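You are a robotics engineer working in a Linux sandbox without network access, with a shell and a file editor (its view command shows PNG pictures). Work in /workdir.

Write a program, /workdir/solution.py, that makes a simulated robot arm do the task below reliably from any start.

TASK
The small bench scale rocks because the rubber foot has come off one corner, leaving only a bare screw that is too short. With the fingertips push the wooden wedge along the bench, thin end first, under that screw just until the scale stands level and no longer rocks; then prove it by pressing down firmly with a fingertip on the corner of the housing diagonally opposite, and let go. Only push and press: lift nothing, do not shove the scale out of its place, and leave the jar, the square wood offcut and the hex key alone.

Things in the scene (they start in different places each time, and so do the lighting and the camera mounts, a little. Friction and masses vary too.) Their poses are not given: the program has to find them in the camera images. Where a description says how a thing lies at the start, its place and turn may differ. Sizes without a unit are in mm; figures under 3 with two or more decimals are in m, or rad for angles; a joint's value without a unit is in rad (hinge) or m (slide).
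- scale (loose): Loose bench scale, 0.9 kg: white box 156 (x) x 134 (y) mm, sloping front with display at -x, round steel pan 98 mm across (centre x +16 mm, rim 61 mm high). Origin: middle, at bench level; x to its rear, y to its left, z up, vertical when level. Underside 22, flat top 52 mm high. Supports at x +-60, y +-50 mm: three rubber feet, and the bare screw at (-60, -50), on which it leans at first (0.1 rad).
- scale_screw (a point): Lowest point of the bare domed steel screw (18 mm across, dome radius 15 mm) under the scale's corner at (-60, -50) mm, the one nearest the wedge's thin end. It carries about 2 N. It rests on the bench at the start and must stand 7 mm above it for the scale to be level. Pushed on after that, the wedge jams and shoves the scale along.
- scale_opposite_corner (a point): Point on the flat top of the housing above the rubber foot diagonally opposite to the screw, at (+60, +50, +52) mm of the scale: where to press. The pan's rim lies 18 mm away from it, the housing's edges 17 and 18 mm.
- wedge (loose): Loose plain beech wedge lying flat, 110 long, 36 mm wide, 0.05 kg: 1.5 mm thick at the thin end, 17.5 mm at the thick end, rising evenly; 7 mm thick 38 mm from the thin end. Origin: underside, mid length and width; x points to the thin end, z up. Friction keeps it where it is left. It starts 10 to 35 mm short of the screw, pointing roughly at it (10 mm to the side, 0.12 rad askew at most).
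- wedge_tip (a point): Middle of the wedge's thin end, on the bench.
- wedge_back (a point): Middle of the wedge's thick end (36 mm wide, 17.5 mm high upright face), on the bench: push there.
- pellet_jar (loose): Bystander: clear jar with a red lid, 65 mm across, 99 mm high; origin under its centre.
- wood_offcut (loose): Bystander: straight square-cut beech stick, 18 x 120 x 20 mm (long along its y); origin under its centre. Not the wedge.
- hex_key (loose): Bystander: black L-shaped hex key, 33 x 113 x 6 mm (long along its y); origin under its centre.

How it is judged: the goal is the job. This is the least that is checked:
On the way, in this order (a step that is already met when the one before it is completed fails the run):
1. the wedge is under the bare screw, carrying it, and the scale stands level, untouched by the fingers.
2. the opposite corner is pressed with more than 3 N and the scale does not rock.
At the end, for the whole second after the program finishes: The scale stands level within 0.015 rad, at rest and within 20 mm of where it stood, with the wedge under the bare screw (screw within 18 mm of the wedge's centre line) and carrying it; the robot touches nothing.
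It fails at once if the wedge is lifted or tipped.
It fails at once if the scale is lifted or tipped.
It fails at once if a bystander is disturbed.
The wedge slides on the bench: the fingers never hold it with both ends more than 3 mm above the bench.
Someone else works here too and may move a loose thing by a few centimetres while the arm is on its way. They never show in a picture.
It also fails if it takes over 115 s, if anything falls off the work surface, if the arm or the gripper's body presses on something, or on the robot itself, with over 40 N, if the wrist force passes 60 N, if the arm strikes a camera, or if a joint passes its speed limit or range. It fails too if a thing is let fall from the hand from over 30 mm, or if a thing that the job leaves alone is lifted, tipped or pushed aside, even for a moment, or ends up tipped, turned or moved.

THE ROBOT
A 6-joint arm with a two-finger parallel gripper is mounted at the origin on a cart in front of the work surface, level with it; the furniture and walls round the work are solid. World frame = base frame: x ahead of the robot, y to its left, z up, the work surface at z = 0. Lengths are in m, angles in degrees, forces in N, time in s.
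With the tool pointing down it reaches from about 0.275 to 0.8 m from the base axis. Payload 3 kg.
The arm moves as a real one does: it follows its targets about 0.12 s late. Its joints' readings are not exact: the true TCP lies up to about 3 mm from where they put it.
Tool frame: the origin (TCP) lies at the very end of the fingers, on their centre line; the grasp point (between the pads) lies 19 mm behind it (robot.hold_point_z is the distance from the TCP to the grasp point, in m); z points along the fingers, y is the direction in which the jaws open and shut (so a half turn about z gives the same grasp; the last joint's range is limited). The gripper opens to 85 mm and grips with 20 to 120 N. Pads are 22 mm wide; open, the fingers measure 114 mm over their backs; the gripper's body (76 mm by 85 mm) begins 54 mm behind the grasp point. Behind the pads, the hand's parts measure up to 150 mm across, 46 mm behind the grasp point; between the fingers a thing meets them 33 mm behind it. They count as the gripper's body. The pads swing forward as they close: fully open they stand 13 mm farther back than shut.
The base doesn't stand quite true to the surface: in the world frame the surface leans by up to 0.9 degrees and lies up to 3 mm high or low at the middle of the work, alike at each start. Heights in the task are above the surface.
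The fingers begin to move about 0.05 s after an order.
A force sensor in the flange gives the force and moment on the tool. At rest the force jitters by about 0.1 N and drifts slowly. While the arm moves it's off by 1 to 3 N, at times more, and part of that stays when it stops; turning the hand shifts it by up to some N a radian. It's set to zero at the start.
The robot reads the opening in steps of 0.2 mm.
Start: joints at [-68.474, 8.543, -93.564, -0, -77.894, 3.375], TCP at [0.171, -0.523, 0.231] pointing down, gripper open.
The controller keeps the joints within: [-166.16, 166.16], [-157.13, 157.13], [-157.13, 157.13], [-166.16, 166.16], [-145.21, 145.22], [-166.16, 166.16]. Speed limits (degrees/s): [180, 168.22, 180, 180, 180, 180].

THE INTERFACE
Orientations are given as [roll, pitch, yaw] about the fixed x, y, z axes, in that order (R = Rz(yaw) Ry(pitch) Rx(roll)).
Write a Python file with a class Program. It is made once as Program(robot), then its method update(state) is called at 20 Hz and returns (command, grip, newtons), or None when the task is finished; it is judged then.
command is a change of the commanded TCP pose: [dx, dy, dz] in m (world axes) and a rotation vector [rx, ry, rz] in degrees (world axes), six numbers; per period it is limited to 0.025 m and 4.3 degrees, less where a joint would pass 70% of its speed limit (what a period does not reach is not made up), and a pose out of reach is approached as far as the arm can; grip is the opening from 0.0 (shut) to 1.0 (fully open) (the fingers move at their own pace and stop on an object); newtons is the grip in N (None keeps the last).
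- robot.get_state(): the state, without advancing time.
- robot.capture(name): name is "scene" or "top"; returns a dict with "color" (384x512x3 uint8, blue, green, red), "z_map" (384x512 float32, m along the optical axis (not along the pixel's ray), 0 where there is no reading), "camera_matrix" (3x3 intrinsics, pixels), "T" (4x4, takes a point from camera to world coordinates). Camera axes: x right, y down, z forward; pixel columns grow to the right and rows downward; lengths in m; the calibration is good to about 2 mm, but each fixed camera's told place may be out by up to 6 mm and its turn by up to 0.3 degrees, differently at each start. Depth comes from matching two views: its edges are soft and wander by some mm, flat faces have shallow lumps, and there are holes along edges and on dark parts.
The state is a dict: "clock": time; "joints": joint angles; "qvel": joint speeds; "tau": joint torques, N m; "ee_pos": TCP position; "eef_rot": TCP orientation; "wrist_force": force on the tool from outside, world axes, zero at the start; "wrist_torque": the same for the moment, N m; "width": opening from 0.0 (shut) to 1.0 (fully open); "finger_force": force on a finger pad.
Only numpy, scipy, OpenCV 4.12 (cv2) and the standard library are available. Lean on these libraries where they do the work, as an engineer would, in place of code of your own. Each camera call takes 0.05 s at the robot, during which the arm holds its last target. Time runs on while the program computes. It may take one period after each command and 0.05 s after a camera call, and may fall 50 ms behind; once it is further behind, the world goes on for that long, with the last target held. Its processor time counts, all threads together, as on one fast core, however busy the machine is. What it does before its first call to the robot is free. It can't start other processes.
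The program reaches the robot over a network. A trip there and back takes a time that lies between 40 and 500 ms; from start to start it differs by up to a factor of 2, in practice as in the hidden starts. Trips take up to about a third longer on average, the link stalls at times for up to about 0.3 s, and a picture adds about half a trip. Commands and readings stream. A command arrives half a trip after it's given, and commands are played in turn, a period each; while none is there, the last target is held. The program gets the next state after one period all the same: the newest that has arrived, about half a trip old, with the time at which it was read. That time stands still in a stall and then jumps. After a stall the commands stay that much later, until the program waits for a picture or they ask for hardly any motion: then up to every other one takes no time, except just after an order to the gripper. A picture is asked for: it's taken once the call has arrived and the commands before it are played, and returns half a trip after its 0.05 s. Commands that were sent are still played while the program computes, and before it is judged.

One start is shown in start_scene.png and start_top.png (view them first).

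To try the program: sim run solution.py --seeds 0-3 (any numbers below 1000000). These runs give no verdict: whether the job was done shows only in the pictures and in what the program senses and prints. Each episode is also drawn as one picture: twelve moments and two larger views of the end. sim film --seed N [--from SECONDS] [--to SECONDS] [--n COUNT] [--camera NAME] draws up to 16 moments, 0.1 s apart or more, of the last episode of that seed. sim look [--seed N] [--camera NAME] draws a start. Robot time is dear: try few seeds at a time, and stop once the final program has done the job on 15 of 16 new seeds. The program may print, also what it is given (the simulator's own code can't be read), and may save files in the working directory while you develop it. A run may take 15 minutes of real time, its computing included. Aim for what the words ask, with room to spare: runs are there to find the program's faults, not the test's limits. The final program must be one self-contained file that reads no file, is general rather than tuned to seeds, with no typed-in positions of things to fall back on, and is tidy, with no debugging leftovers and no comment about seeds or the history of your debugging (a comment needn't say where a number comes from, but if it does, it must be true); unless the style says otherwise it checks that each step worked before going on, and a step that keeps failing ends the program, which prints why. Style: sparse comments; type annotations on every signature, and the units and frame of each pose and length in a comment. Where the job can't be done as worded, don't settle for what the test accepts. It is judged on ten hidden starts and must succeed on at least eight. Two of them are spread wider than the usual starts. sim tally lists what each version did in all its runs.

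View /workdir/start_scene.png

View /workdir/start_top.png

```bash
cd /workdir; ls -la; sim --help; sim run --help; sim look --help; sim film --help; nproc; python3 -c "import cv2,scipy,matplotlib;print(cv2.__version__)"
```

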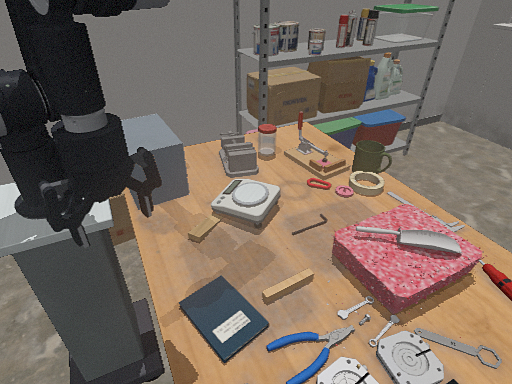

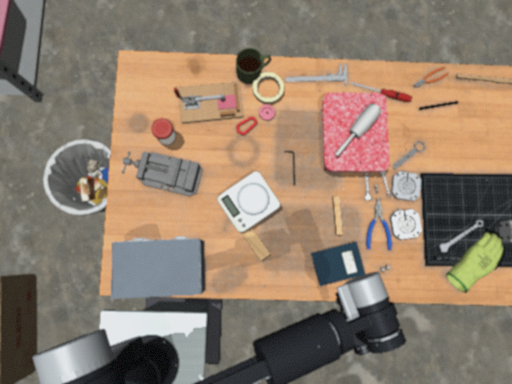

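```text
total 672
drwxr-xr-x  3 agent agent   4096 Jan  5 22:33 .
drwxr-xr-x 23 root  root    4096 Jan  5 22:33 ..
drwxr-xr-x  2 agent agent   4096 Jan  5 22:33 pics
-rw-r--r--  1 agent agent 367802 Jan  1  1970 start_scene.png
-rw-r--r--  1 agent agent 304917 Jan  1  1970 start_top.png
usage: sim [-h] {run,look,film,tally} ...

positional arguments:
  {run,look,film,tally}

options:
  -h, --help            show this help message and exit
usage: sim run [-h] [--seeds SEEDS] [--film] program

positional arguments:
  program

options:
  -h, --help     show this help message and exit
  --seeds SEEDS
  --film
usage: sim look [-h] [--seed SEED] [--camera CAMERA]

options:
  -h, --help       show this help message and exit
  --seed SEED
  --camera CAMERA
usage: sim film [-h] [--seed SEED] [--from START] [--to STOP] [--n N]
                [--camera CAMERA]

options:
  -h, --help       show this help message and exit
  --seed SEED
  --from START
  --to STOP
  --n N
  --camera CAMERA
4
Traceback (most recent call last):
  File "<string>", line 1, in <module>
    import cv2,scipy,matplotlib;print(cv2.__version__)
    ^^^^^^^^^^^^^^^^^^^^^^^^^^^
ModuleNotFoundError: No module named 'matplotlib'
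```

```bash
cd /workdir; mkdir -p data; cat > grab.py <<'E'
import numpy as np, pickle, os, time
class Program:
    def __init__(s, robot):
        s.r=robot
    def update(s, st):
        d={'st':st}
        for n in ('top','scene'):
            d[n]=[s.r.capture(n) for _ in range(3)]
        print(st, s.r.get_state()['clock'], s.r.hold_point_z, [a for a in dir(s.r) if not a.startswith('_')])
        k='%08d'%(abs(int(d['top'][0]['T'][0,3]*1e9))%10**8)
        print(k)
        pickle.dump(d,open('/workdir/data/%s.pkl'%k,'wb'))
        return None
E
time sim run grab.py --seeds 0-7; ls -la data pics
```

```text
seed 0: ran (4.5 s)
  peaks (forces smoothed over 0.04 s; joint_speed as a share of its limit): {'wrist_N': 0.03, 'joint_speed': 0.0}
  printed:
    {'clock': 0.0, 'joints': array([-6.84740753e+01,  8.57159529e+00, -9.35940143e+01,  4.93361382e-03,
           -7.78935455e+01,  3.37317926e+00]), 'qvel': array([ 0.047062  , -0.01546856, -0.09158715, -0.04525034, -0.02598519,
            0.00045889]), 'tau': array([-2.76779740e-01, -2.53327364e+01,  2.01433996e+01, -7.39636782e-01,
           -1.45217908e-02,  1.08626241e-02]), 'ee_pos': array([ 0.17129241, -0.52239477,  0.23076166]), 'eef_rot': array([-1.79998666e+02,  5.93363706e-02, -7.18482911e+01]), 'wrist_force': array([0., 0., 0.]), 'wrist_torque': array([-9.10613558e-05, -1.28126237e-03,  7.75048931e-04]), 'finger_force': 0.0, 'width': 0.9991100702576111} 3.0583 0.0187 ['MotionError', 'capture', 'get_state', 'hold_point_z']
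    35650742
seed 1: ran (5.13 s)
  peaks (forces smoothed over 0.04 s; joint_speed as a share of its limit): {'wrist_N': 0.03, 'joint_speed': 0.0}
  printed:
    {'clock': 0.0, 'joints': array([-6.84733540e+01,  8.57225638e+00, -9.35950203e+01,  4.21558362e-03,
           -7.78933417e+01,  3.37508729e+00]), 'qvel': array([-0.00239341,  0.01939406, -0.08103916, -0.01846222,  0.1116338 ,
            0.06286027]), 'tau': array([-2.70893795e-01, -2.53683287e+01,  2.01568333e+01, -7.35605916e-01,
            1.54716751e-02,  2.52815796e-02]), 'ee_pos': array([ 0.17129286, -0.52238772,  0.2307473 ]), 'eef_rot': array([-1.79999455e+02,  6.07558473e-02, -7.18493273e+01]), 'wrist_force': array([0., 0., 0.]), 'wrist_torque': array([0.01485056, 0.0098998 , 0.00559585]), 'finger_force': 0.0, 'width': 0.9991100702576111} 3.6083 0.0187 ['MotionError', 'capture', 'get_state', 'hold_point_z']
    35481731
seed 2: ran (4.22 s)
  peaks (forces smoothed over 0.04 s; joint_speed as a share of its limit): {'wrist_N': 0.03, 'joint_speed': 0.0}
  printed:
    {'clock': 0.0, 'joints': array([-6.84723830e+01,  8.57228107e+00, -9.35945563e+01,  4.86634548e-03,
           -7.78941265e+01,  3.37566601e+00]), 'qvel': array([-0.01131179, -0.02525731,  0.02550995,  0.01031759,  0.07698072,
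           -0.05212763]), 'tau': array([-2.76682233e-01, -2.53922542e+01,  2.01423389e+01, -7.40177876e-01,
           -1.20589248e-02, -1.95460361e-02]), 'ee_pos': array([ 0.17130461, -0.52238253,  0.2307505 ]), 'eef_rot': array([-1.79998841e+02,  6.11382830e-02, -7.18490715e+01]), 'wrist_force': array([0., 0., 0.]), 'wrist_torque': array([-0.00022797,  0.00215746,  0.00162693]), 'finger_force': 0.0, 'width': 0.9991100702576111} 2.7583 0.0187 ['MotionError', 'capture', 'get_state', 'hold_point_z']
    21403357
seed 3: ran (5.85 s)
  peaks (forces smoothed over 0.04 s; joint_speed as a share of its limit): {'wrist_N': 0.03, 'joint_speed': 0.0}
  printed:
    {'clock': 0.0, 'joints': array([-6.84730826e+01,  8.57215128e+00, -9.35952768e+01,  4.78436854e-03,
           -7.78923708e+01,  3.37470720e+00]), 'qvel': array([-0.02308948,  0.04251972, -0.01214198,  0.0245537 ,  0.01951851,
           -0.03533302]), 'tau': array([-2.99399586e-01, -2.54324515e+01,  2.01362240e+01, -7.09726684e-01,
            7.49320728e-04, -3.88677479e-03]), 'ee_pos': array([ 0.17129949, -0.52238902,  0.2307456 ]), 'eef_rot': array([-1.79998851e+02,  5.99705714e-02, -7.18487952e+01]), 'wrist_force': array([0., 0., 0.]), 'wrist_torque': array([-0.01169102,  0.00183114,  0.00891236]), 'finger_force': 0.0, 'width': 0.9991100702576111} 4.3167 0.0187 ['MotionError', 'capture', 'get_state', 'hold_point_z']
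    36714421
seed 4: ran (4.49 s)
  peaks (forces smoothed over 0.04 s; joint_speed as a share of its limit): {'wrist_N': 0.03, 'joint_speed': 0.0}
  printed:
    {'clock': 0.0, 'joints': array([-6.84731840e+01,  8.57228675e+00, -9.35947600e+01,  5.36277779e-03,
           -7.78931912e+01,  3.37465802e+00]), 'qvel': array([ 0.00348327,  0.02372219, -0.04031049, -0.04740851,  0.00063818,
            0.01747072]), 'tau': array([-2.81415783e-01, -2.54133139e+01,  2.01361024e+01, -7.29414198e-01,
           -3.63327857e-02, -1.48473629e-02]), 'ee_pos': array([ 0.17130114, -0.52238727,  0.23074826]), 'eef_rot': array([-1.79998313e+02,  6.04421824e-02, -7.18489686e+01]), 'wrist_force': array([0., 0., 0.]), 'wrist_torque': array([ 0.0020739 , -0.00387887,  0.01815124]), 'finger_force': 0.0, 'width': 0.9991100702576111} 3.05 0.0187 ['MotionError', 'capture', 'get_state', 'hold_point_z']
    37713086
seed 5: ran (4.34 s)
  peaks (forces smoothed over 0.04 s; joint_speed as a share of its limit): {'wrist_N': 0.03, 'joint_speed': 0.0}
  printed:
    {'clock': 0.0, 'joints': array([-6.84730283e+01,  8.57152187e+00, -9.35949476e+01,  3.68431471e-03,
           -7.78930542e+01,  3.37375163e+00]), 'qvel': array([ 0.03073269,  0.08226412, -0.05483484, -0.0793168 ,  0.05568808,
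           -0.00066556]), 'tau': array([-2.78731001e-01, -2.54630604e+01,  2.01089161e+01, -7.16903996e-01,
           -4.36176881e-02,  1.26421294e-02]), 'ee_pos': array([ 0.17129421, -0.52239051,  0.23075541]), 'eef_rot': array([-1.79999908e+02,  5.96324616e-02, -7.18475545e+01]), 'wrist_force': array([0., 0., 0.]), 'wrist_torque': array([-0.01746858, -0.00614389, -0.00149031]), 'finger_force': 0.0, 'width': 0.9991100702576111} 2.825 0.0187 ['MotionError', 'capture', 'get_state', 'hold_point_z']
    11768807
seed 6: ran (4.98 s)
  peaks (forces smoothed over 0.04 s; joint_speed as a share of its limit): {'wrist_N': 0.03, 'joint_speed': 0.0}
  printed:
    {'clock': 0.0, 'joints': array([-6.84741401e+01,  8.57140339e+00, -9.35949737e+01,  4.47490078e-03,
           -7.78943662e+01,  3.37554150e+00]), 'qvel': array([-0.02736209,  0.06844658, -0.01469991, -0.05305531,  0.01073507,
            0.02280615]), 'tau': array([-2.89855914e-01, -2.54161786e+01,  2.01405430e+01, -7.03978277e-01,
            1.39174300e-02,  1.21426449e-02]), 'ee_pos': array([ 0.17128531, -0.52238525,  0.23075565]), 'eef_rot': array([-1.79999210e+02,  6.08954902e-02, -7.18506219e+01]), 'wrist_force': array([0., 0., 0.]), 'wrist_torque': array([ 0.00216063, -0.01169025,  0.00806086]), 'finger_force': 0.0, 'width': 0.9991100702576111} 3.4333 0.0187 ['MotionError', 'capture', 'get_state', 'hold_point_z']
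    19537636
seed 7: ran (5.21 s)
  peaks (forces smoothed over 0.04 s; joint_speed as a share of its limit): {'wrist_N': 0.03, 'joint_speed': 0.0}
  printed:
    {'clock': 0.0, 'joints': array([-6.84738758e+01,  8.57231135e+00, -9.35951274e+01,  3.40729660e-03,
           -7.78931854e+01,  3.37398523e+00]), 'qvel': array([-0.01721883,  0.00948863, -0.01618985, -0.00904511,  0.09294751,
           -0.04088047]), 'tau': array([ -0.28212057, -25.3855766 ,  20.11854316,  -0.67809315,
            -0.03285657,  -0.03774113]), 'ee_pos': array([ 0.17128408, -0.52239105,  0.23074655]), 'eef_rot': array([ 1.79999757e+02,  6.07150707e-02, -7.18485775e+01]), 'wrist_force': array([0., 0., 0.]), 'wrist_torque': array([ 0.01377608, -0.00480176, -0.01271951]), 'finger_force': 0.0, 'width': 0.9991100702576111} 3.6833 0.0187 ['MotionError', 'capture', 'get_state', 'hold_point_z']
    36841384
8 run
data:
total 64552
drwxr-xr-x 2 agent agent    4096 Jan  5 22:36 .
drwxr-xr-x 4 agent agent    4096 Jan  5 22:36 ..
-rw-r--r-- 1 agent agent 8260585 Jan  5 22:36 11768807.pkl
-rw-r--r-- 1 agent agent 8260585 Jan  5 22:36 19537636.pkl
-rw-r--r-- 1 agent agent 8260585 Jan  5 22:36 21403357.pkl
-rw-r--r-- 1 agent agent 8260585 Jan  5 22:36 35481731.pkl
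-rw-r--r-- 1 agent agent 8260585 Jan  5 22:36 35650742.pkl
-rw-r--r-- 1 agent agent 8260585 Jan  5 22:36 36714421.pkl
-rw-r--r-- 1 agent agent 8260585 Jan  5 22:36 36841384.pkl
-rw-r--r-- 1 agent agent 8260585 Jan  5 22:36 37713086.pkl

pics:
total 8
drwxr-xr-x 2 agent agent 4096 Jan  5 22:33 .
drwxr-xr-x 4 agent agent 4096 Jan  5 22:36 ..

real	0m22.157s
user	0m0.026s
sys	0m0.000s
```

```bash
cd /workdir/data; i=0; for k in 35650742 35481731 21403357 36714421 37713086 11768807 19537636 36841384; do mv $k.pkl s$i.pkl; i=$((i+1)); done; cd ..; cat > v1.py <<'E'
import pickle,numpy as np,cv2
np.set_printoptions(precision=4,suppress=True)
D=[pickle.load(open(f'data/s{i}.pkl','rb')) for i in range(8)]
for n in ('top','scene'):
    for d in D[:2]: print(n,d[n][0]['camera_matrix'],d[n][0]['T'])
    cv2.imwrite(f'pics/all_{n}.png',np.vstack([np.hstack([d[n][0]['color'] for d in D[j:j+3]]+([np.zeros((384,512,3),np.uint8)] if j==6 else [])) for j in (0,3,6)]))
    a,b=D[0][n][0],D[0][n][1]
    m=(a['z_map']>0)&(b['z_map']>0)
    print(np.median(abs(a['z_map']-b['z_map'])[m]),np.std(a['color'].astype(float)-b['color']))
E
python3 v1.py; ls pics
```

View /workdir/pics/all_top.png

View /workdir/pics/all_scene.png

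```text
top [[440.2583   0.     252.1831]
 [  0.     440.2583 189.0495]
 [  0.       0.       1.    ]] [[ 0.0026 -0.989   0.1482  0.3357]
 [-1.     -0.0025  0.0008 -0.2543]
 [-0.0004 -0.1482 -0.989   1.3658]
 [ 0.      0.      0.      1.    ]]
top [[440.2583   0.     252.1831]
 [  0.     440.2583 189.0495]
 [  0.       0.       1.    ]] [[-0.0192 -0.9921  0.1238  0.3355]
 [-0.9998  0.0189 -0.0041 -0.265 ]
 [ 0.0018 -0.1239 -0.9923  1.3613]
 [ 0.      0.      0.      1.    ]]
0.0039280653 2.370579937064054
scene [[323.1776   0.     249.2684]
 [  0.     323.1776 186.4487]
 [  0.       0.       1.    ]] [[ 0.9071 -0.2396  0.3462  0.2092]
 [-0.4206 -0.4819  0.7687 -0.9374]
 [-0.0173 -0.8428 -0.5379  0.5239]
 [ 0.      0.      0.      1.    ]]
scene [[323.1776   0.     249.2684]
 [  0.     323.1776 186.4487]
 [  0.       0.       1.    ]] [[ 0.9042 -0.2236  0.3639  0.2253]
 [-0.4271 -0.4891  0.7605 -0.919 ]
 [ 0.0079 -0.8431 -0.5377  0.5268]
 [ 0.      0.      0.      1.    ]]
0.002240479 3.683308030248605
all_scene.png
all_top.png
```

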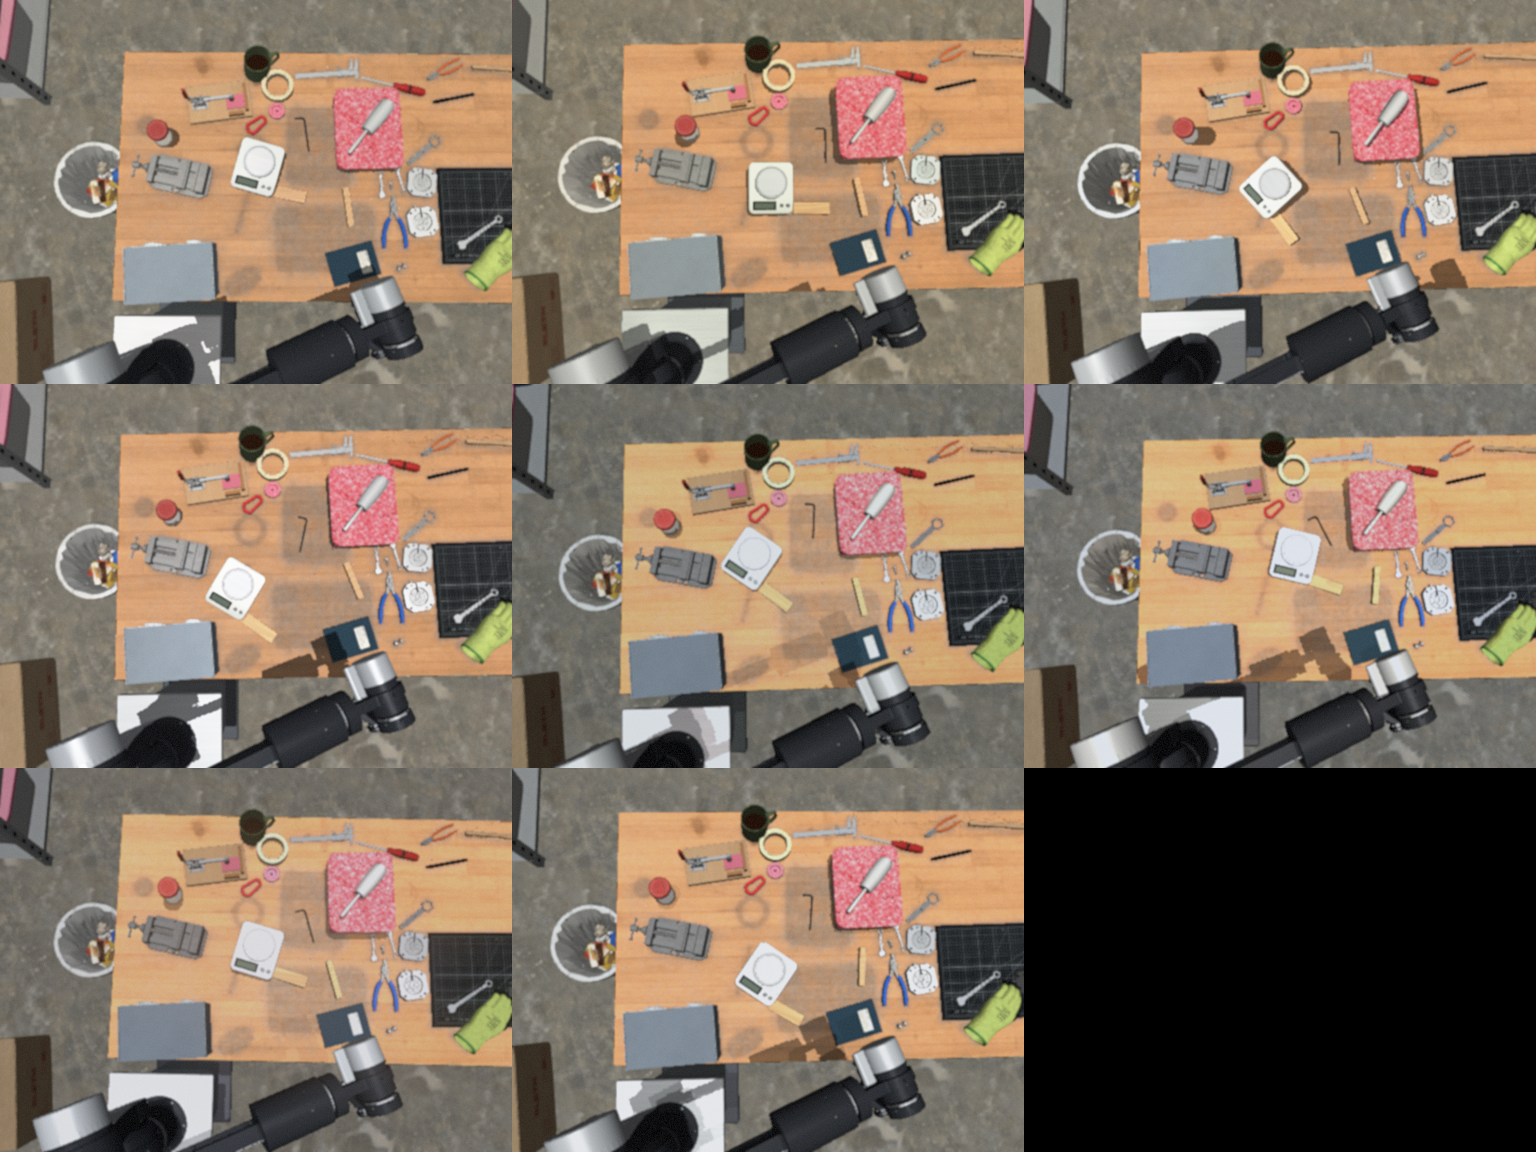

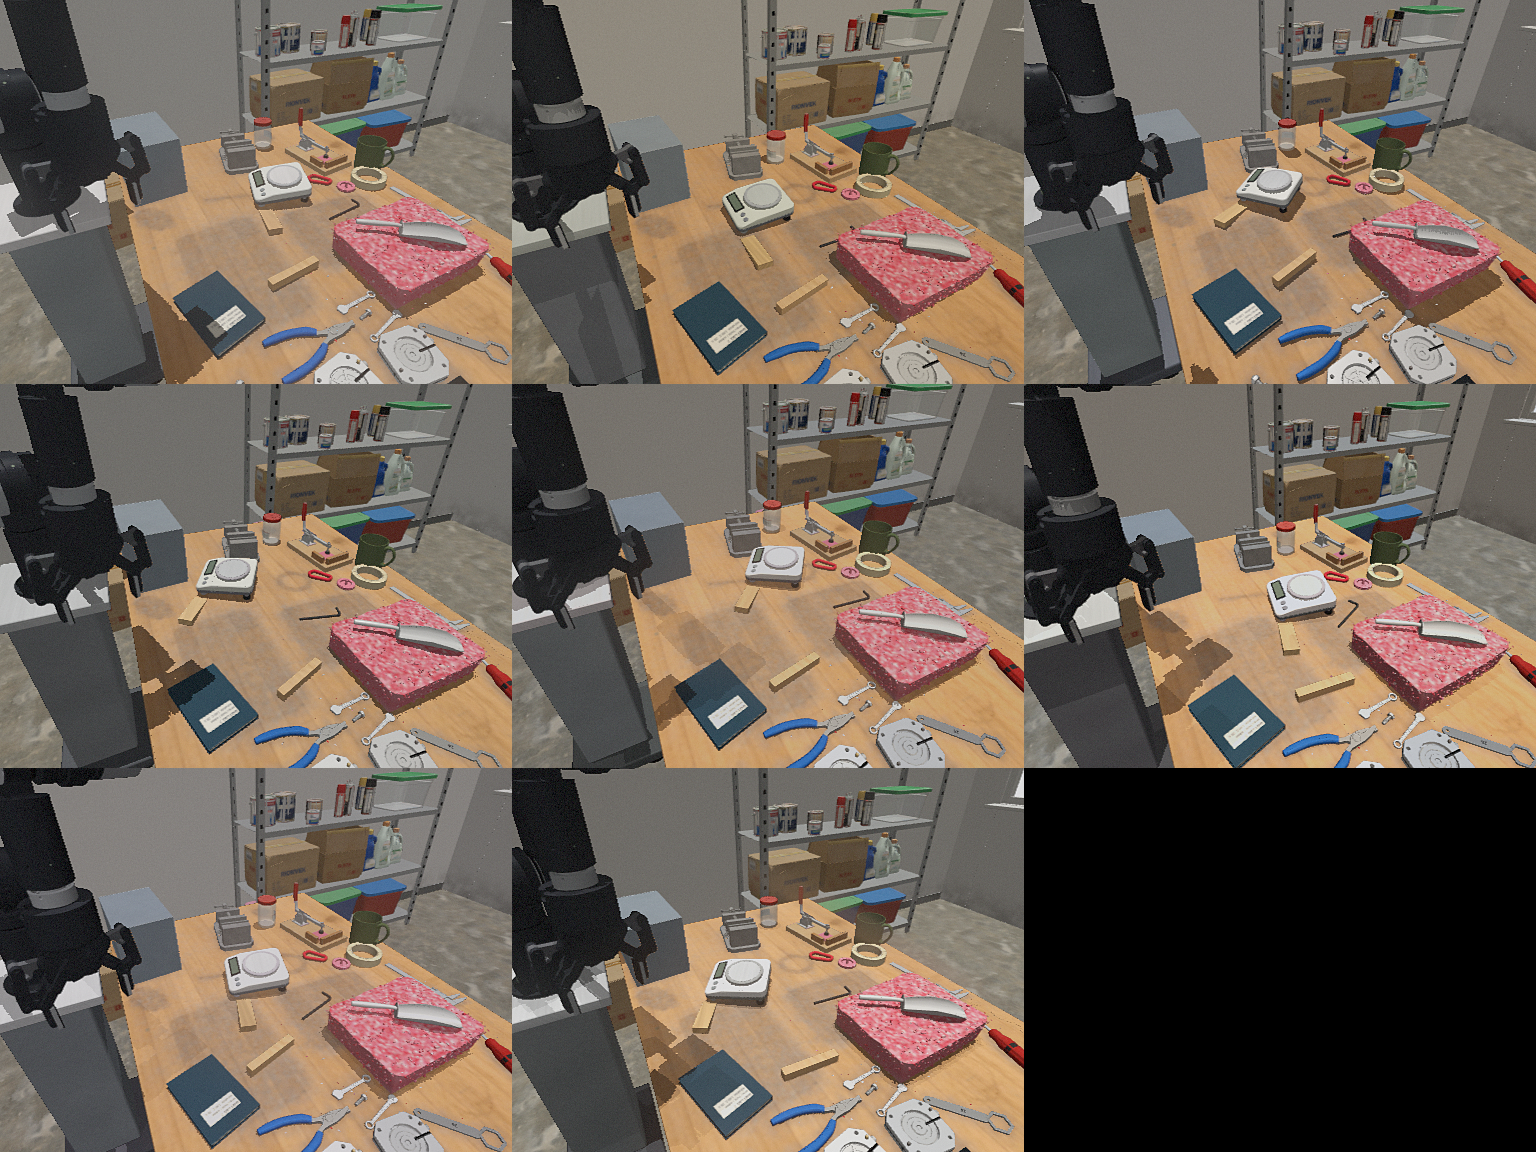

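```bash
cd /workdir; cat > v2.py <<'E'
import pickle,numpy as np,cv2
np.set_printoptions(precision=4,suppress=True)
D=[pickle.load(open(f'data/s{i}.pkl','rb')) for i in range(8)]
def cloud(c,z):
    K=c['camera_matrix'];v,u=np.mgrid[:384,:512]
    P=np.stack([(u-K[0,2])/K[0,0]*z,(v-K[1,2])/K[1,1]*z,z],-1)
    return P@c['T'][:3,:3].T+c['T'][:3,3]
cen={'top':[(268,175),(275,195),(252,200),(240,215)],'scene':[(280,200),(250,222),(240,198),(220,205)]}
for n in ('top','scene'):
  rows=[]
  for i in range(3):
    cs=D[i][n];Z=np.array([c['z_map'] for c in cs]);zm=Z.sum(0)/np.maximum((Z>0).sum(0),1)
    u,v=cen[n][i];sl=np.s_[v-52:v+52,u-55:u+55]
    ims=[cs[0]['color'][sl]]
    for z in (Z[0],zm):
        h=cloud(cs[0],z)[...,2]
        im=cv2.applyColorMap(np.clip((h+.012)/.085*255,0,255).astype(np.uint8),cv2.COLORMAP_TURBO);im[z==0]=0
        ims.append(im[sl])
    rows.append(np.hstack(ims))
  cv2.imwrite(f'pics/z_{n}.png',cv2.resize(np.vstack(rows),None,fx=4.5,fy=4.5,interpolation=cv2.INTER_NEAREST))
E
python3 v2.py
```

View /workdir/pics/z_top.png

View /workdir/pics/z_scene.png

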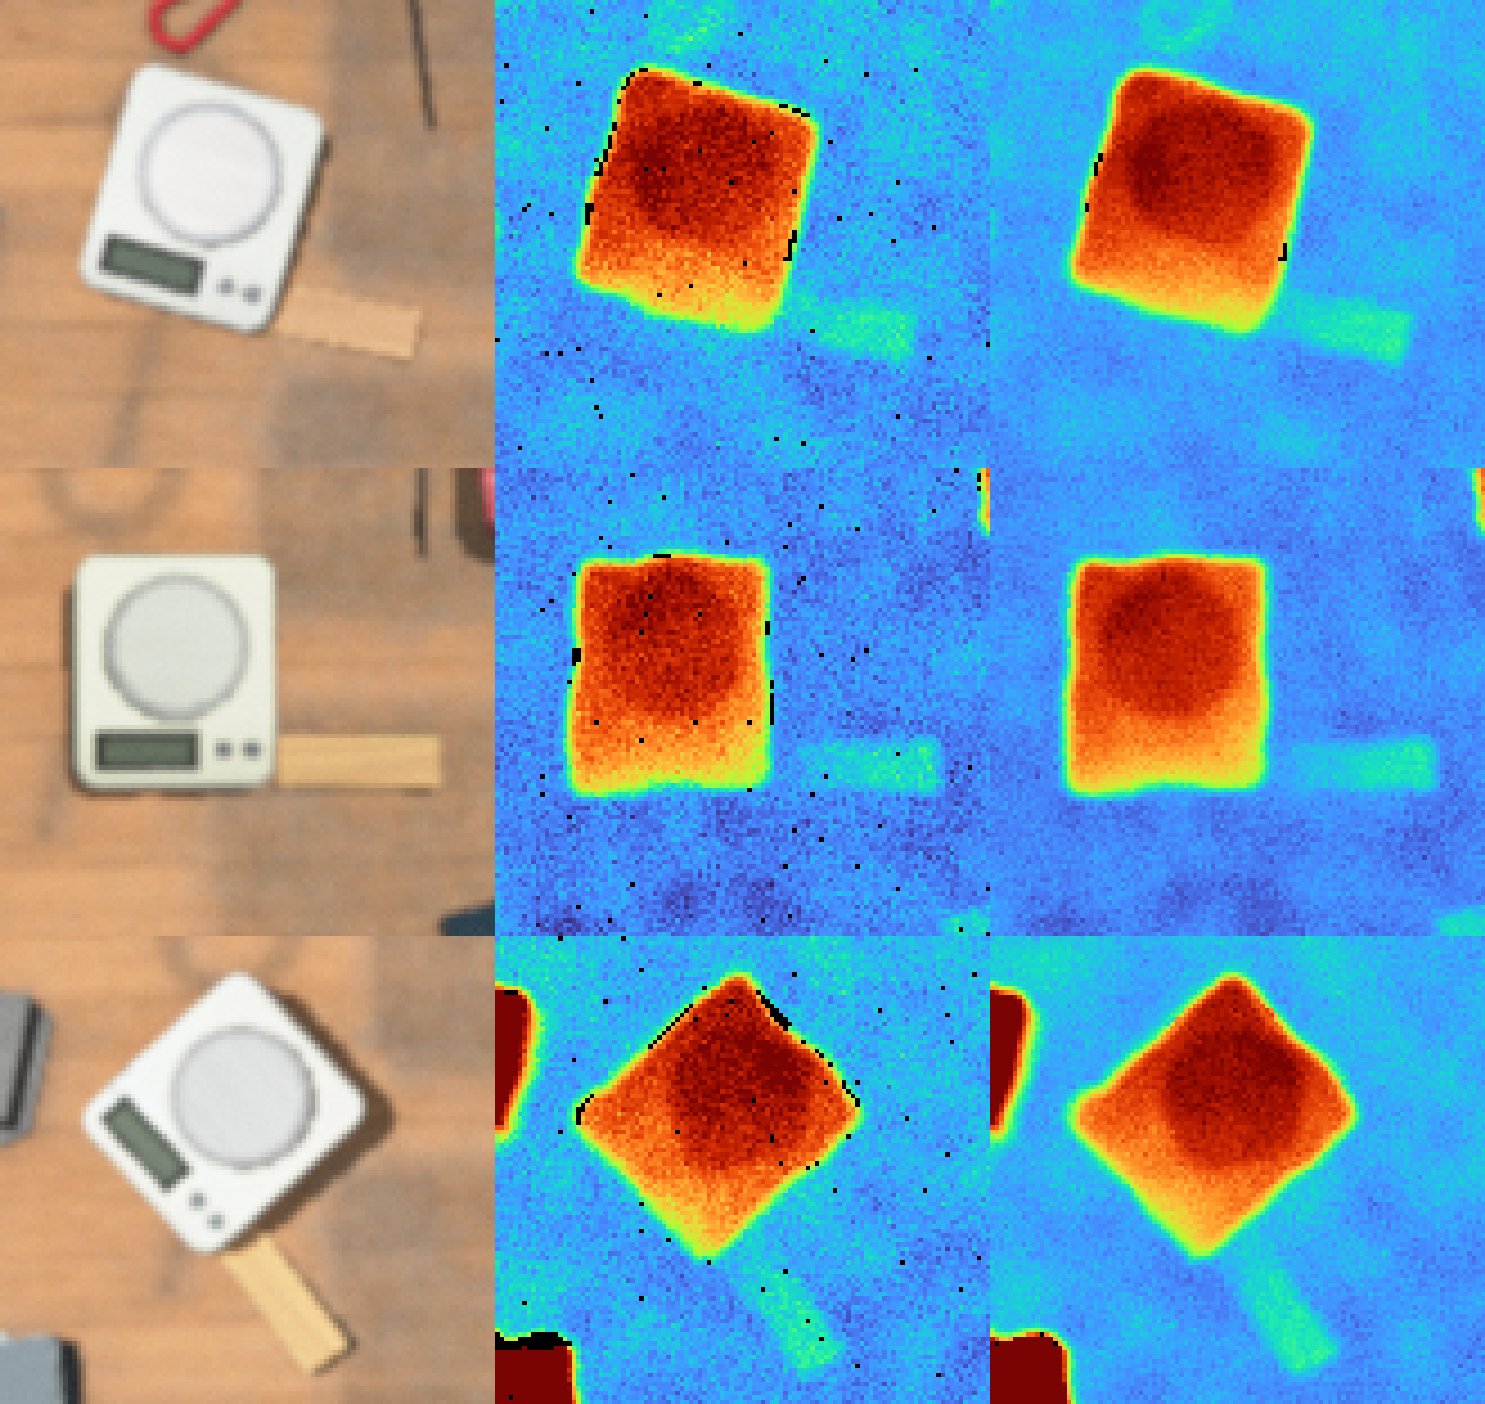

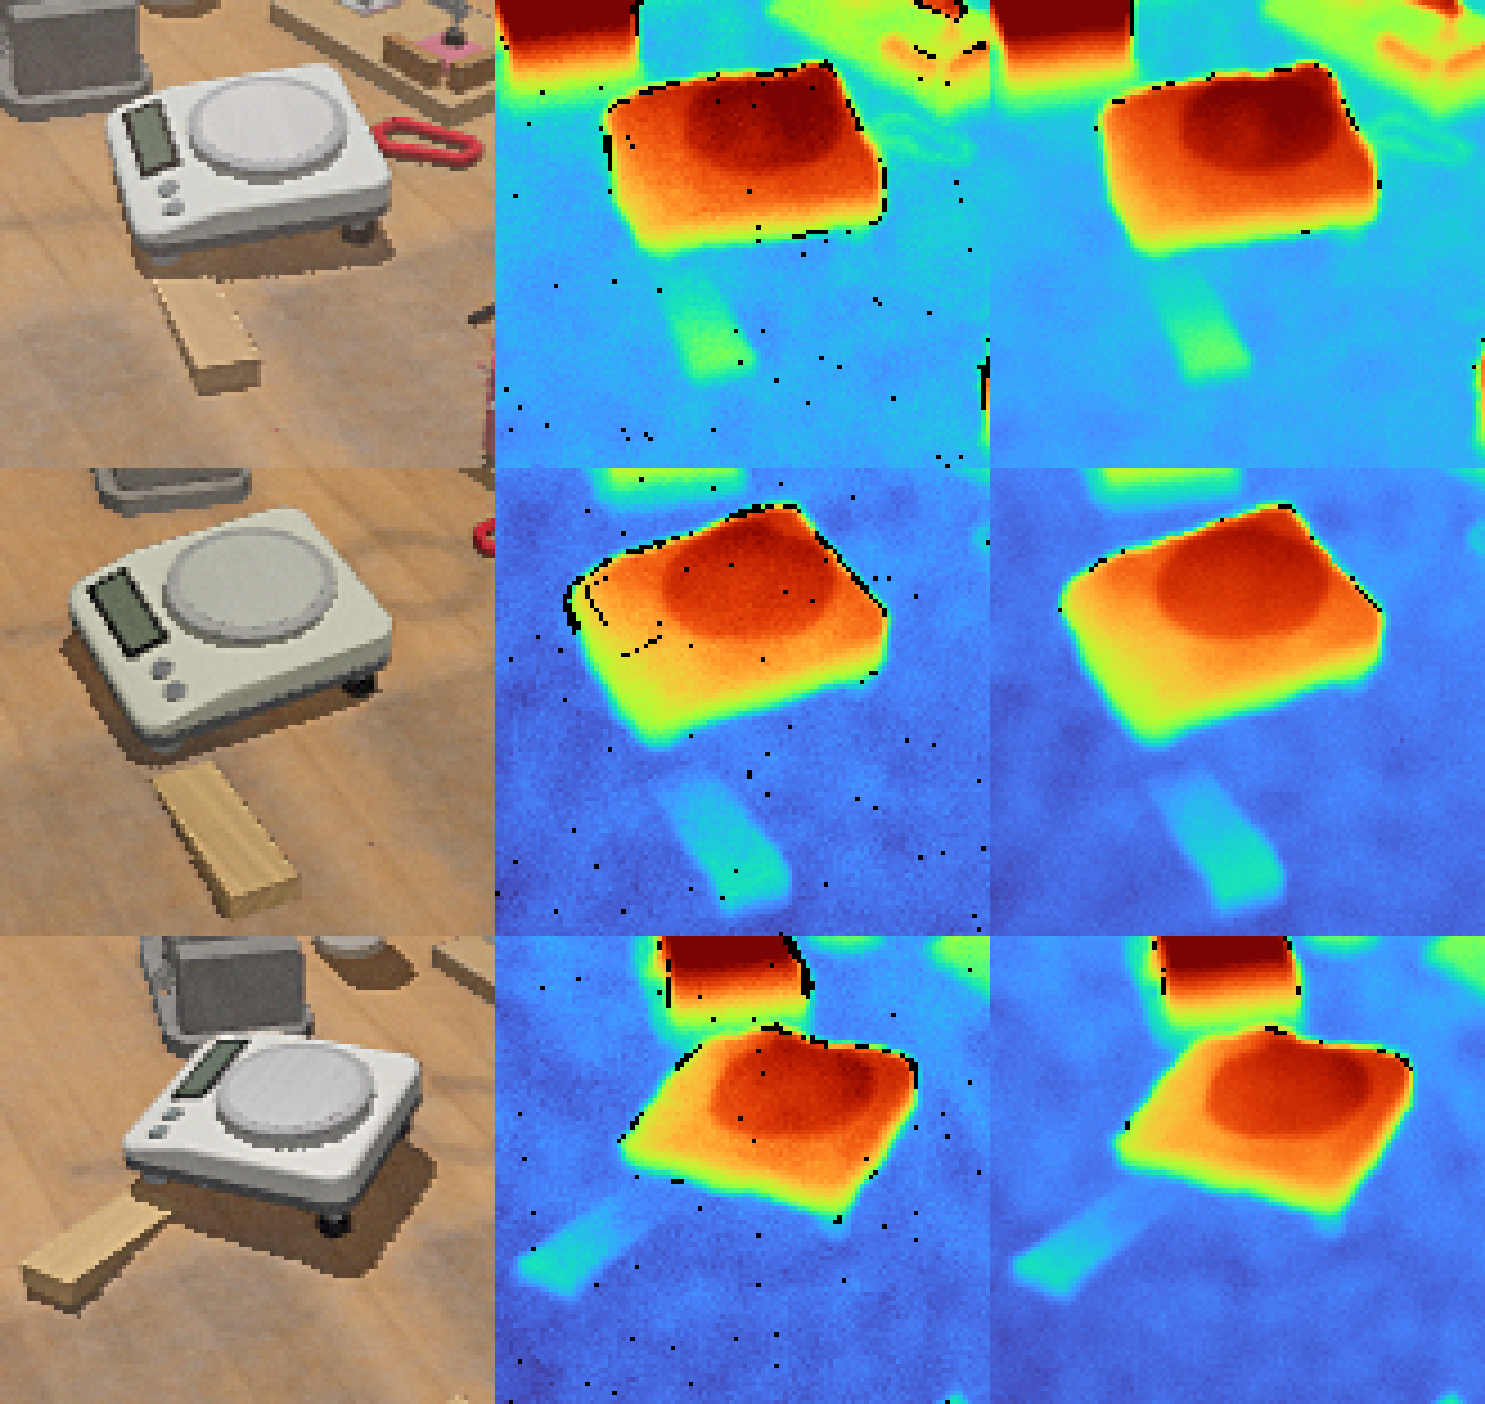

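```bash
cd /workdir; cat > v3.py <<'E'
import pickle,numpy as np,cv2
from scipy.spatial.transform import Rotation as Ro
np.set_printoptions(precision=4,suppress=True,linewidth=200)
D=[pickle.load(open(f'data/s{i}.pkl','rb')) for i in range(8)]
def cloud(K,T,z):
    v,u=np.mgrid[:384,:512]
    P=np.stack([(u-K[0,2])/K[0,0]*z,(v-K[1,2])/K[1,1]*z,z],-1)
    return P@T[:3,:3].T+T[:3,3]
def prep(cs):
    Z=np.array([c['z_map'] for c in cs]);z=Z.sum(0)/np.maximum((Z>0).sum(0),1)
    K,T=cs[0]['camera_matrix'],cs[0]['T'];P=cloud(K,T,z)
    m=(z>0)&(abs(P[...,0]-.52)<.25)&(abs(P[...,1]+.15)<.3)&(abs(P[...,2])<.025);Q=P[m]
    A=np.c_[Q[:,0]-.5,Q[:,1]+.15,np.ones(len(Q))];k=np.ones(len(Q),bool)
    for t in (.01,.006,.004,.004,.004):
        c=np.linalg.lstsq(A[k],Q[k,2],rcond=None)[0];k=abs(A@c-Q[:,2])<t
    print(c,end=' ')
    R=Ro.from_rotvec([-c[1],c[0],0]).as_matrix();M=np.eye(4);M[:3,:3]=R;M[:3,3]=np.array([.5,-.15,0])-R@np.array([.5,-.15,c[2]])
    T=M@T
    return K,T,cloud(K,T,z),np.mean([c['color'] for c in cs],0).astype(np.float32)
def samp(K,T,im,P):
    Q=(P-T[:3,3])@T[:3,:3];uv=(Q@K.T);uv=(uv[...,:2]/uv[...,2:]).astype(np.float32)
    return cv2.remap(im,uv[...,0],uv[...,1],cv2.INTER_CUBIC)
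ims=[];H=[];orth=[]
for d in D:
    K,T,P,im=prep(d['top']);K2,T2,P2,im2=prep(d['scene'])
    m=((P[...,2]>.022)&(P[...,2]<.075)).astype(np.uint8);m=cv2.morphologyEx(cv2.medianBlur(m,3),cv2.MORPH_OPEN,np.ones((5,5)))
    n,l=cv2.connectedComponents(m)
    for i in range(1,n):
        (cx,cy),(a,b),an=cv2.minAreaRect(P[(l==i)&(P[...,2]<.08)][:,:2].astype(np.float32))
        if abs(max(a,b)-.156)<.02 and abs(min(a,b)-.134)<.02: break
    yaw=(an+(90 if b>a else 0)+90)%180-90;print(cx,cy,a,b,yaw)
    R=Ro.from_euler('z',yaw,degrees=True).as_matrix()@Ro.from_rotvec(.095*np.array([60,-50,0])/78.1).as_matrix()
    o=np.array([cx,cy,.045])-R@[0,0,.045]
    x,y=np.mgrid[.1:-.1:400j,.09:-.09:360j]
    z=np.minimum(.052,.052+(x+.038)*.25)
    G=np.stack([x,y,z],-1)@R.T+o
    ims.append(samp(K,T,im,G));H.append(((samp(K,T,P.astype(np.float32),G)-o)@R)[...,2])
    x,y=np.mgrid[.85:.2:650j,.2:-.55:750j];G=np.stack([x,y,0*x],-1)
    a,b=samp(K,T,im,G),samp(K2,T2,im2,G);orth.append((a+b)/2)
cv2.imwrite('pics/a.png',np.vstack([np.hstack(ims[:4]),np.hstack(ims[4:])]))
cv2.imwrite('pics/b.png',np.hstack(orth[:2]))
print((np.median(H,0)[30:380:10,30:340:20]*1000).round(0))
print('heights',[np.median(P[v-2:v+3,u-2:u+3].reshape(-1,3),0) for u,v in ((160,265),(170,170),(350,140))])
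E
python3 v3.py
```

View /workdir/pics/a.png

View /workdir/pics/b.png

```text
[0.0144 0.0013 0.0055] [0.0103 0.0075 0.009 ] 0.6066513061523438 -0.2702317237854004 0.14091730117797852 0.16282258927822113 -13.740402221679688
[0.0115 0.0051 0.0042] [0.014  0.0058 0.0012] 0.5054628252983093 -0.29138070344924927 0.134369358420372 0.1607581228017807 -0.9009170532226562
[0.014  0.0055 0.008 ] [0.0133 0.0089 0.0016] 0.5267860889434814 -0.24881990253925323 0.13989423215389252 0.16007477045059204 -49.94831848144531
[ 0.0111 -0.0007  0.0076] [ 0.0157 -0.0006 -0.0021] 0.46921059489250183 -0.2118060141801834 0.13992208242416382 0.1588393896818161 -31.63790512084961
[ 0.0085  0.0042 -0.0071] [0.0119 0.002  0.0041] 0.5913998484611511 -0.23948171734809875 0.14010658860206604 0.16299322247505188 -34.008384704589844
[0.0115 0.0027 0.0018] [ 0.0124 -0.0001  0.0027] 0.5826982259750366 -0.32852762937545776 0.13940685987472534 0.16708843410015106 -12.253448486328125
[ 0.0151 -0.0008  0.0032] [0.0146 0.0036 0.0068] 0.5375173091888428 -0.2908061742782593 0.1369987577199936 0.16134949028491974 -15.381546020507812
[0.0173 0.0031 0.0018] [0.0119 0.0047 0.0019] 0.4634004831314087 -0.29457131028175354 0.14225468039512634 0.15854403376579285 -35.389747619628906
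[[-11. -11. -10. -10.  -9.  -9.  -7.  -8.  -6.  -4.  -2.  -4.  -2.  -2.  -1.  -0.]
 [-10. -10. -10.  -8.  -6.  -6.  -7.  -6.  -2.  -1.   0.   0.  -2.  -1.  -1.   1.]
 [-11.  -9.  -1.   7.   9.  11.   9.  10.  13.  19.  14.  15.  12.   6.   1.   1.]
 [-10.  -4.  23.  38.  40.  39.  39.  36.  38.  44.  42.  39.  40.  30.   8.   1.]
 [ -9.   2.  46.  51.  49.  51.  52.  52.  53.  53.  50.  51.  51.  48.  20.   3.]
 [-10.   9.  51.  53.  53.  52.  54.  57.  58.  57.  54.  53.  52.  51.  32.   3.]
 [-10.  12.  51.  52.  53.  55.  60.  60.  63.  60.  57.  53.  53.  52.  40.   5.]
 [ -9.  17.  51.  52.  54.  60.  61.  62.  61.  62.  60.  56.  53.  53.  38.   2.]
 [ -8.  16.  51.  53.  55.  61.  62.  61.  62.  61.  62.  59.  54.  53.  42.   4.]
 [ -9.  18.  53.  53.  58.  62.  61.  60.  61.  61.  62.  62.  56.  52.  41.   5.]
 [ -8.  21.  53.  54.  61.  62.  62.  61.  61.  61.  62.  62.  57.  53.  41.   4.]
 [ -8.  26.  53.  56.  63.  60.  62.  63.  60.  62.  62.  63.  60.  53.  37.   6.]
 [ -8.  27.  53.  58.  62.  61.  64.  62.  60.  61.  61.  61.  60.  52.  36.   6.]
 [ -7.  28.  52.  58.  62.  61.  62.  62.  61.  62.  61.  61.  61.  54.  38.   5.]
 [ -7.  23.  53.  59.  63.  61.  61.  63.  63.  62.  62.  62.  60.  53.  40.   6.]
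 [ -5.  27.  54.  59.  62.  62.  62.  61.  62.  62.  62.  61.  60.  53.  41.   7.]
 [ -7.  25.  51.  57.  61.  61.  62.  63.  62.  61.  62.  62.  59.  53.  40.   6.]
 [ -6.  17.  52.  56.  60.  62.  62.  61.  62.  62.  62.  63.  59.  53.  41.   7.]
 [ -5.  24.  52.  56.  61.  62.  61.  63.  61.  62.  62.  62.  58.  52.  36.   7.]
 [ -5.  26.  54.  54.  60.  62.  62.  62.  62.  63.  63.  61.  57.  53.  40.   8.]
 [ -3.  28.  51.  53.  59.  61.  61.  61.  62.  62.  61.  61.  54.  52.  41.   8.]
 [ -3.  28.  53.  52.  56.  62.  62.  63.  61.  63.  61.  59.  53.  52.  42.   8.]
 [ -5.  21.  52.  53.  53.  61.  61.  61.  61.  62.  61.  58.  53.  52.  39.   9.]
 [ -5.  24.  51.  52.  53.  55.  61.  60.  61.  60.  57.  54.  52.  52.  41.   8.]
 [ -4.  27.  52.  51.  52.  53.  54.  57.  57.  57.  55.  52.  52.  51.  40.  10.]
 [ -4.  25.  50.  51.  52.  51.  52.  53.  54.  53.  51.  52.  50.  51.  40.  11.]
 [ -4.  27.  49.  50.  49.  50.  51.  50.  51.  50.  50.  52.  51.  51.  41.  12.]
 [ -3.  26.  50.  51.  50.  49.  51.  49.  50.  50.  48.  48.  49.  49.  35.  11.]
 [ -3.  27.  48.  49.  49.  49.  49.  49.  49.  48.  49.  49.  48.  47.  35.  13.]
 [ -0.  28.  46.  49.  48.  48.  48.  47.  49.  47.  45.  47.  48.  47.  35.  14.]
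 [ -2.  26.  46.  47.  46.  47.  46.  46.  46.  44.  45.  43.  43.  45.  34.  14.]
 [ -0.  19.  44.  45.  44.  44.  44.  43.  43.  42.  44.  43.  42.  42.  28.  12.]
 [ -1.  14.  38.  40.  38.  38.  41.  37.  38.  38.  38.  39.  39.  36.  24.  12.]
 [ -1.   6.  22.  27.  26.  30.  23.  23.  24.  23.  25.  27.  29.  27.  16.  13.]
 [ -1.   1.   6.   8.   8.  14.   9.   9.  10.  11.  11.  14.  15.  14.  10.  11.]]
heights [array([ 0.297 , -0.0378,  0.1719]), array([ 0.5672, -0.0471,  0.0739]), array([ 0.6539, -0.5864,  0.0632])]
[ WARN:0@0.912] global loadsave.cpp:1063 imwrite_ Unsupported depth image for selected encoder is fallbacked to CV_8U.
```

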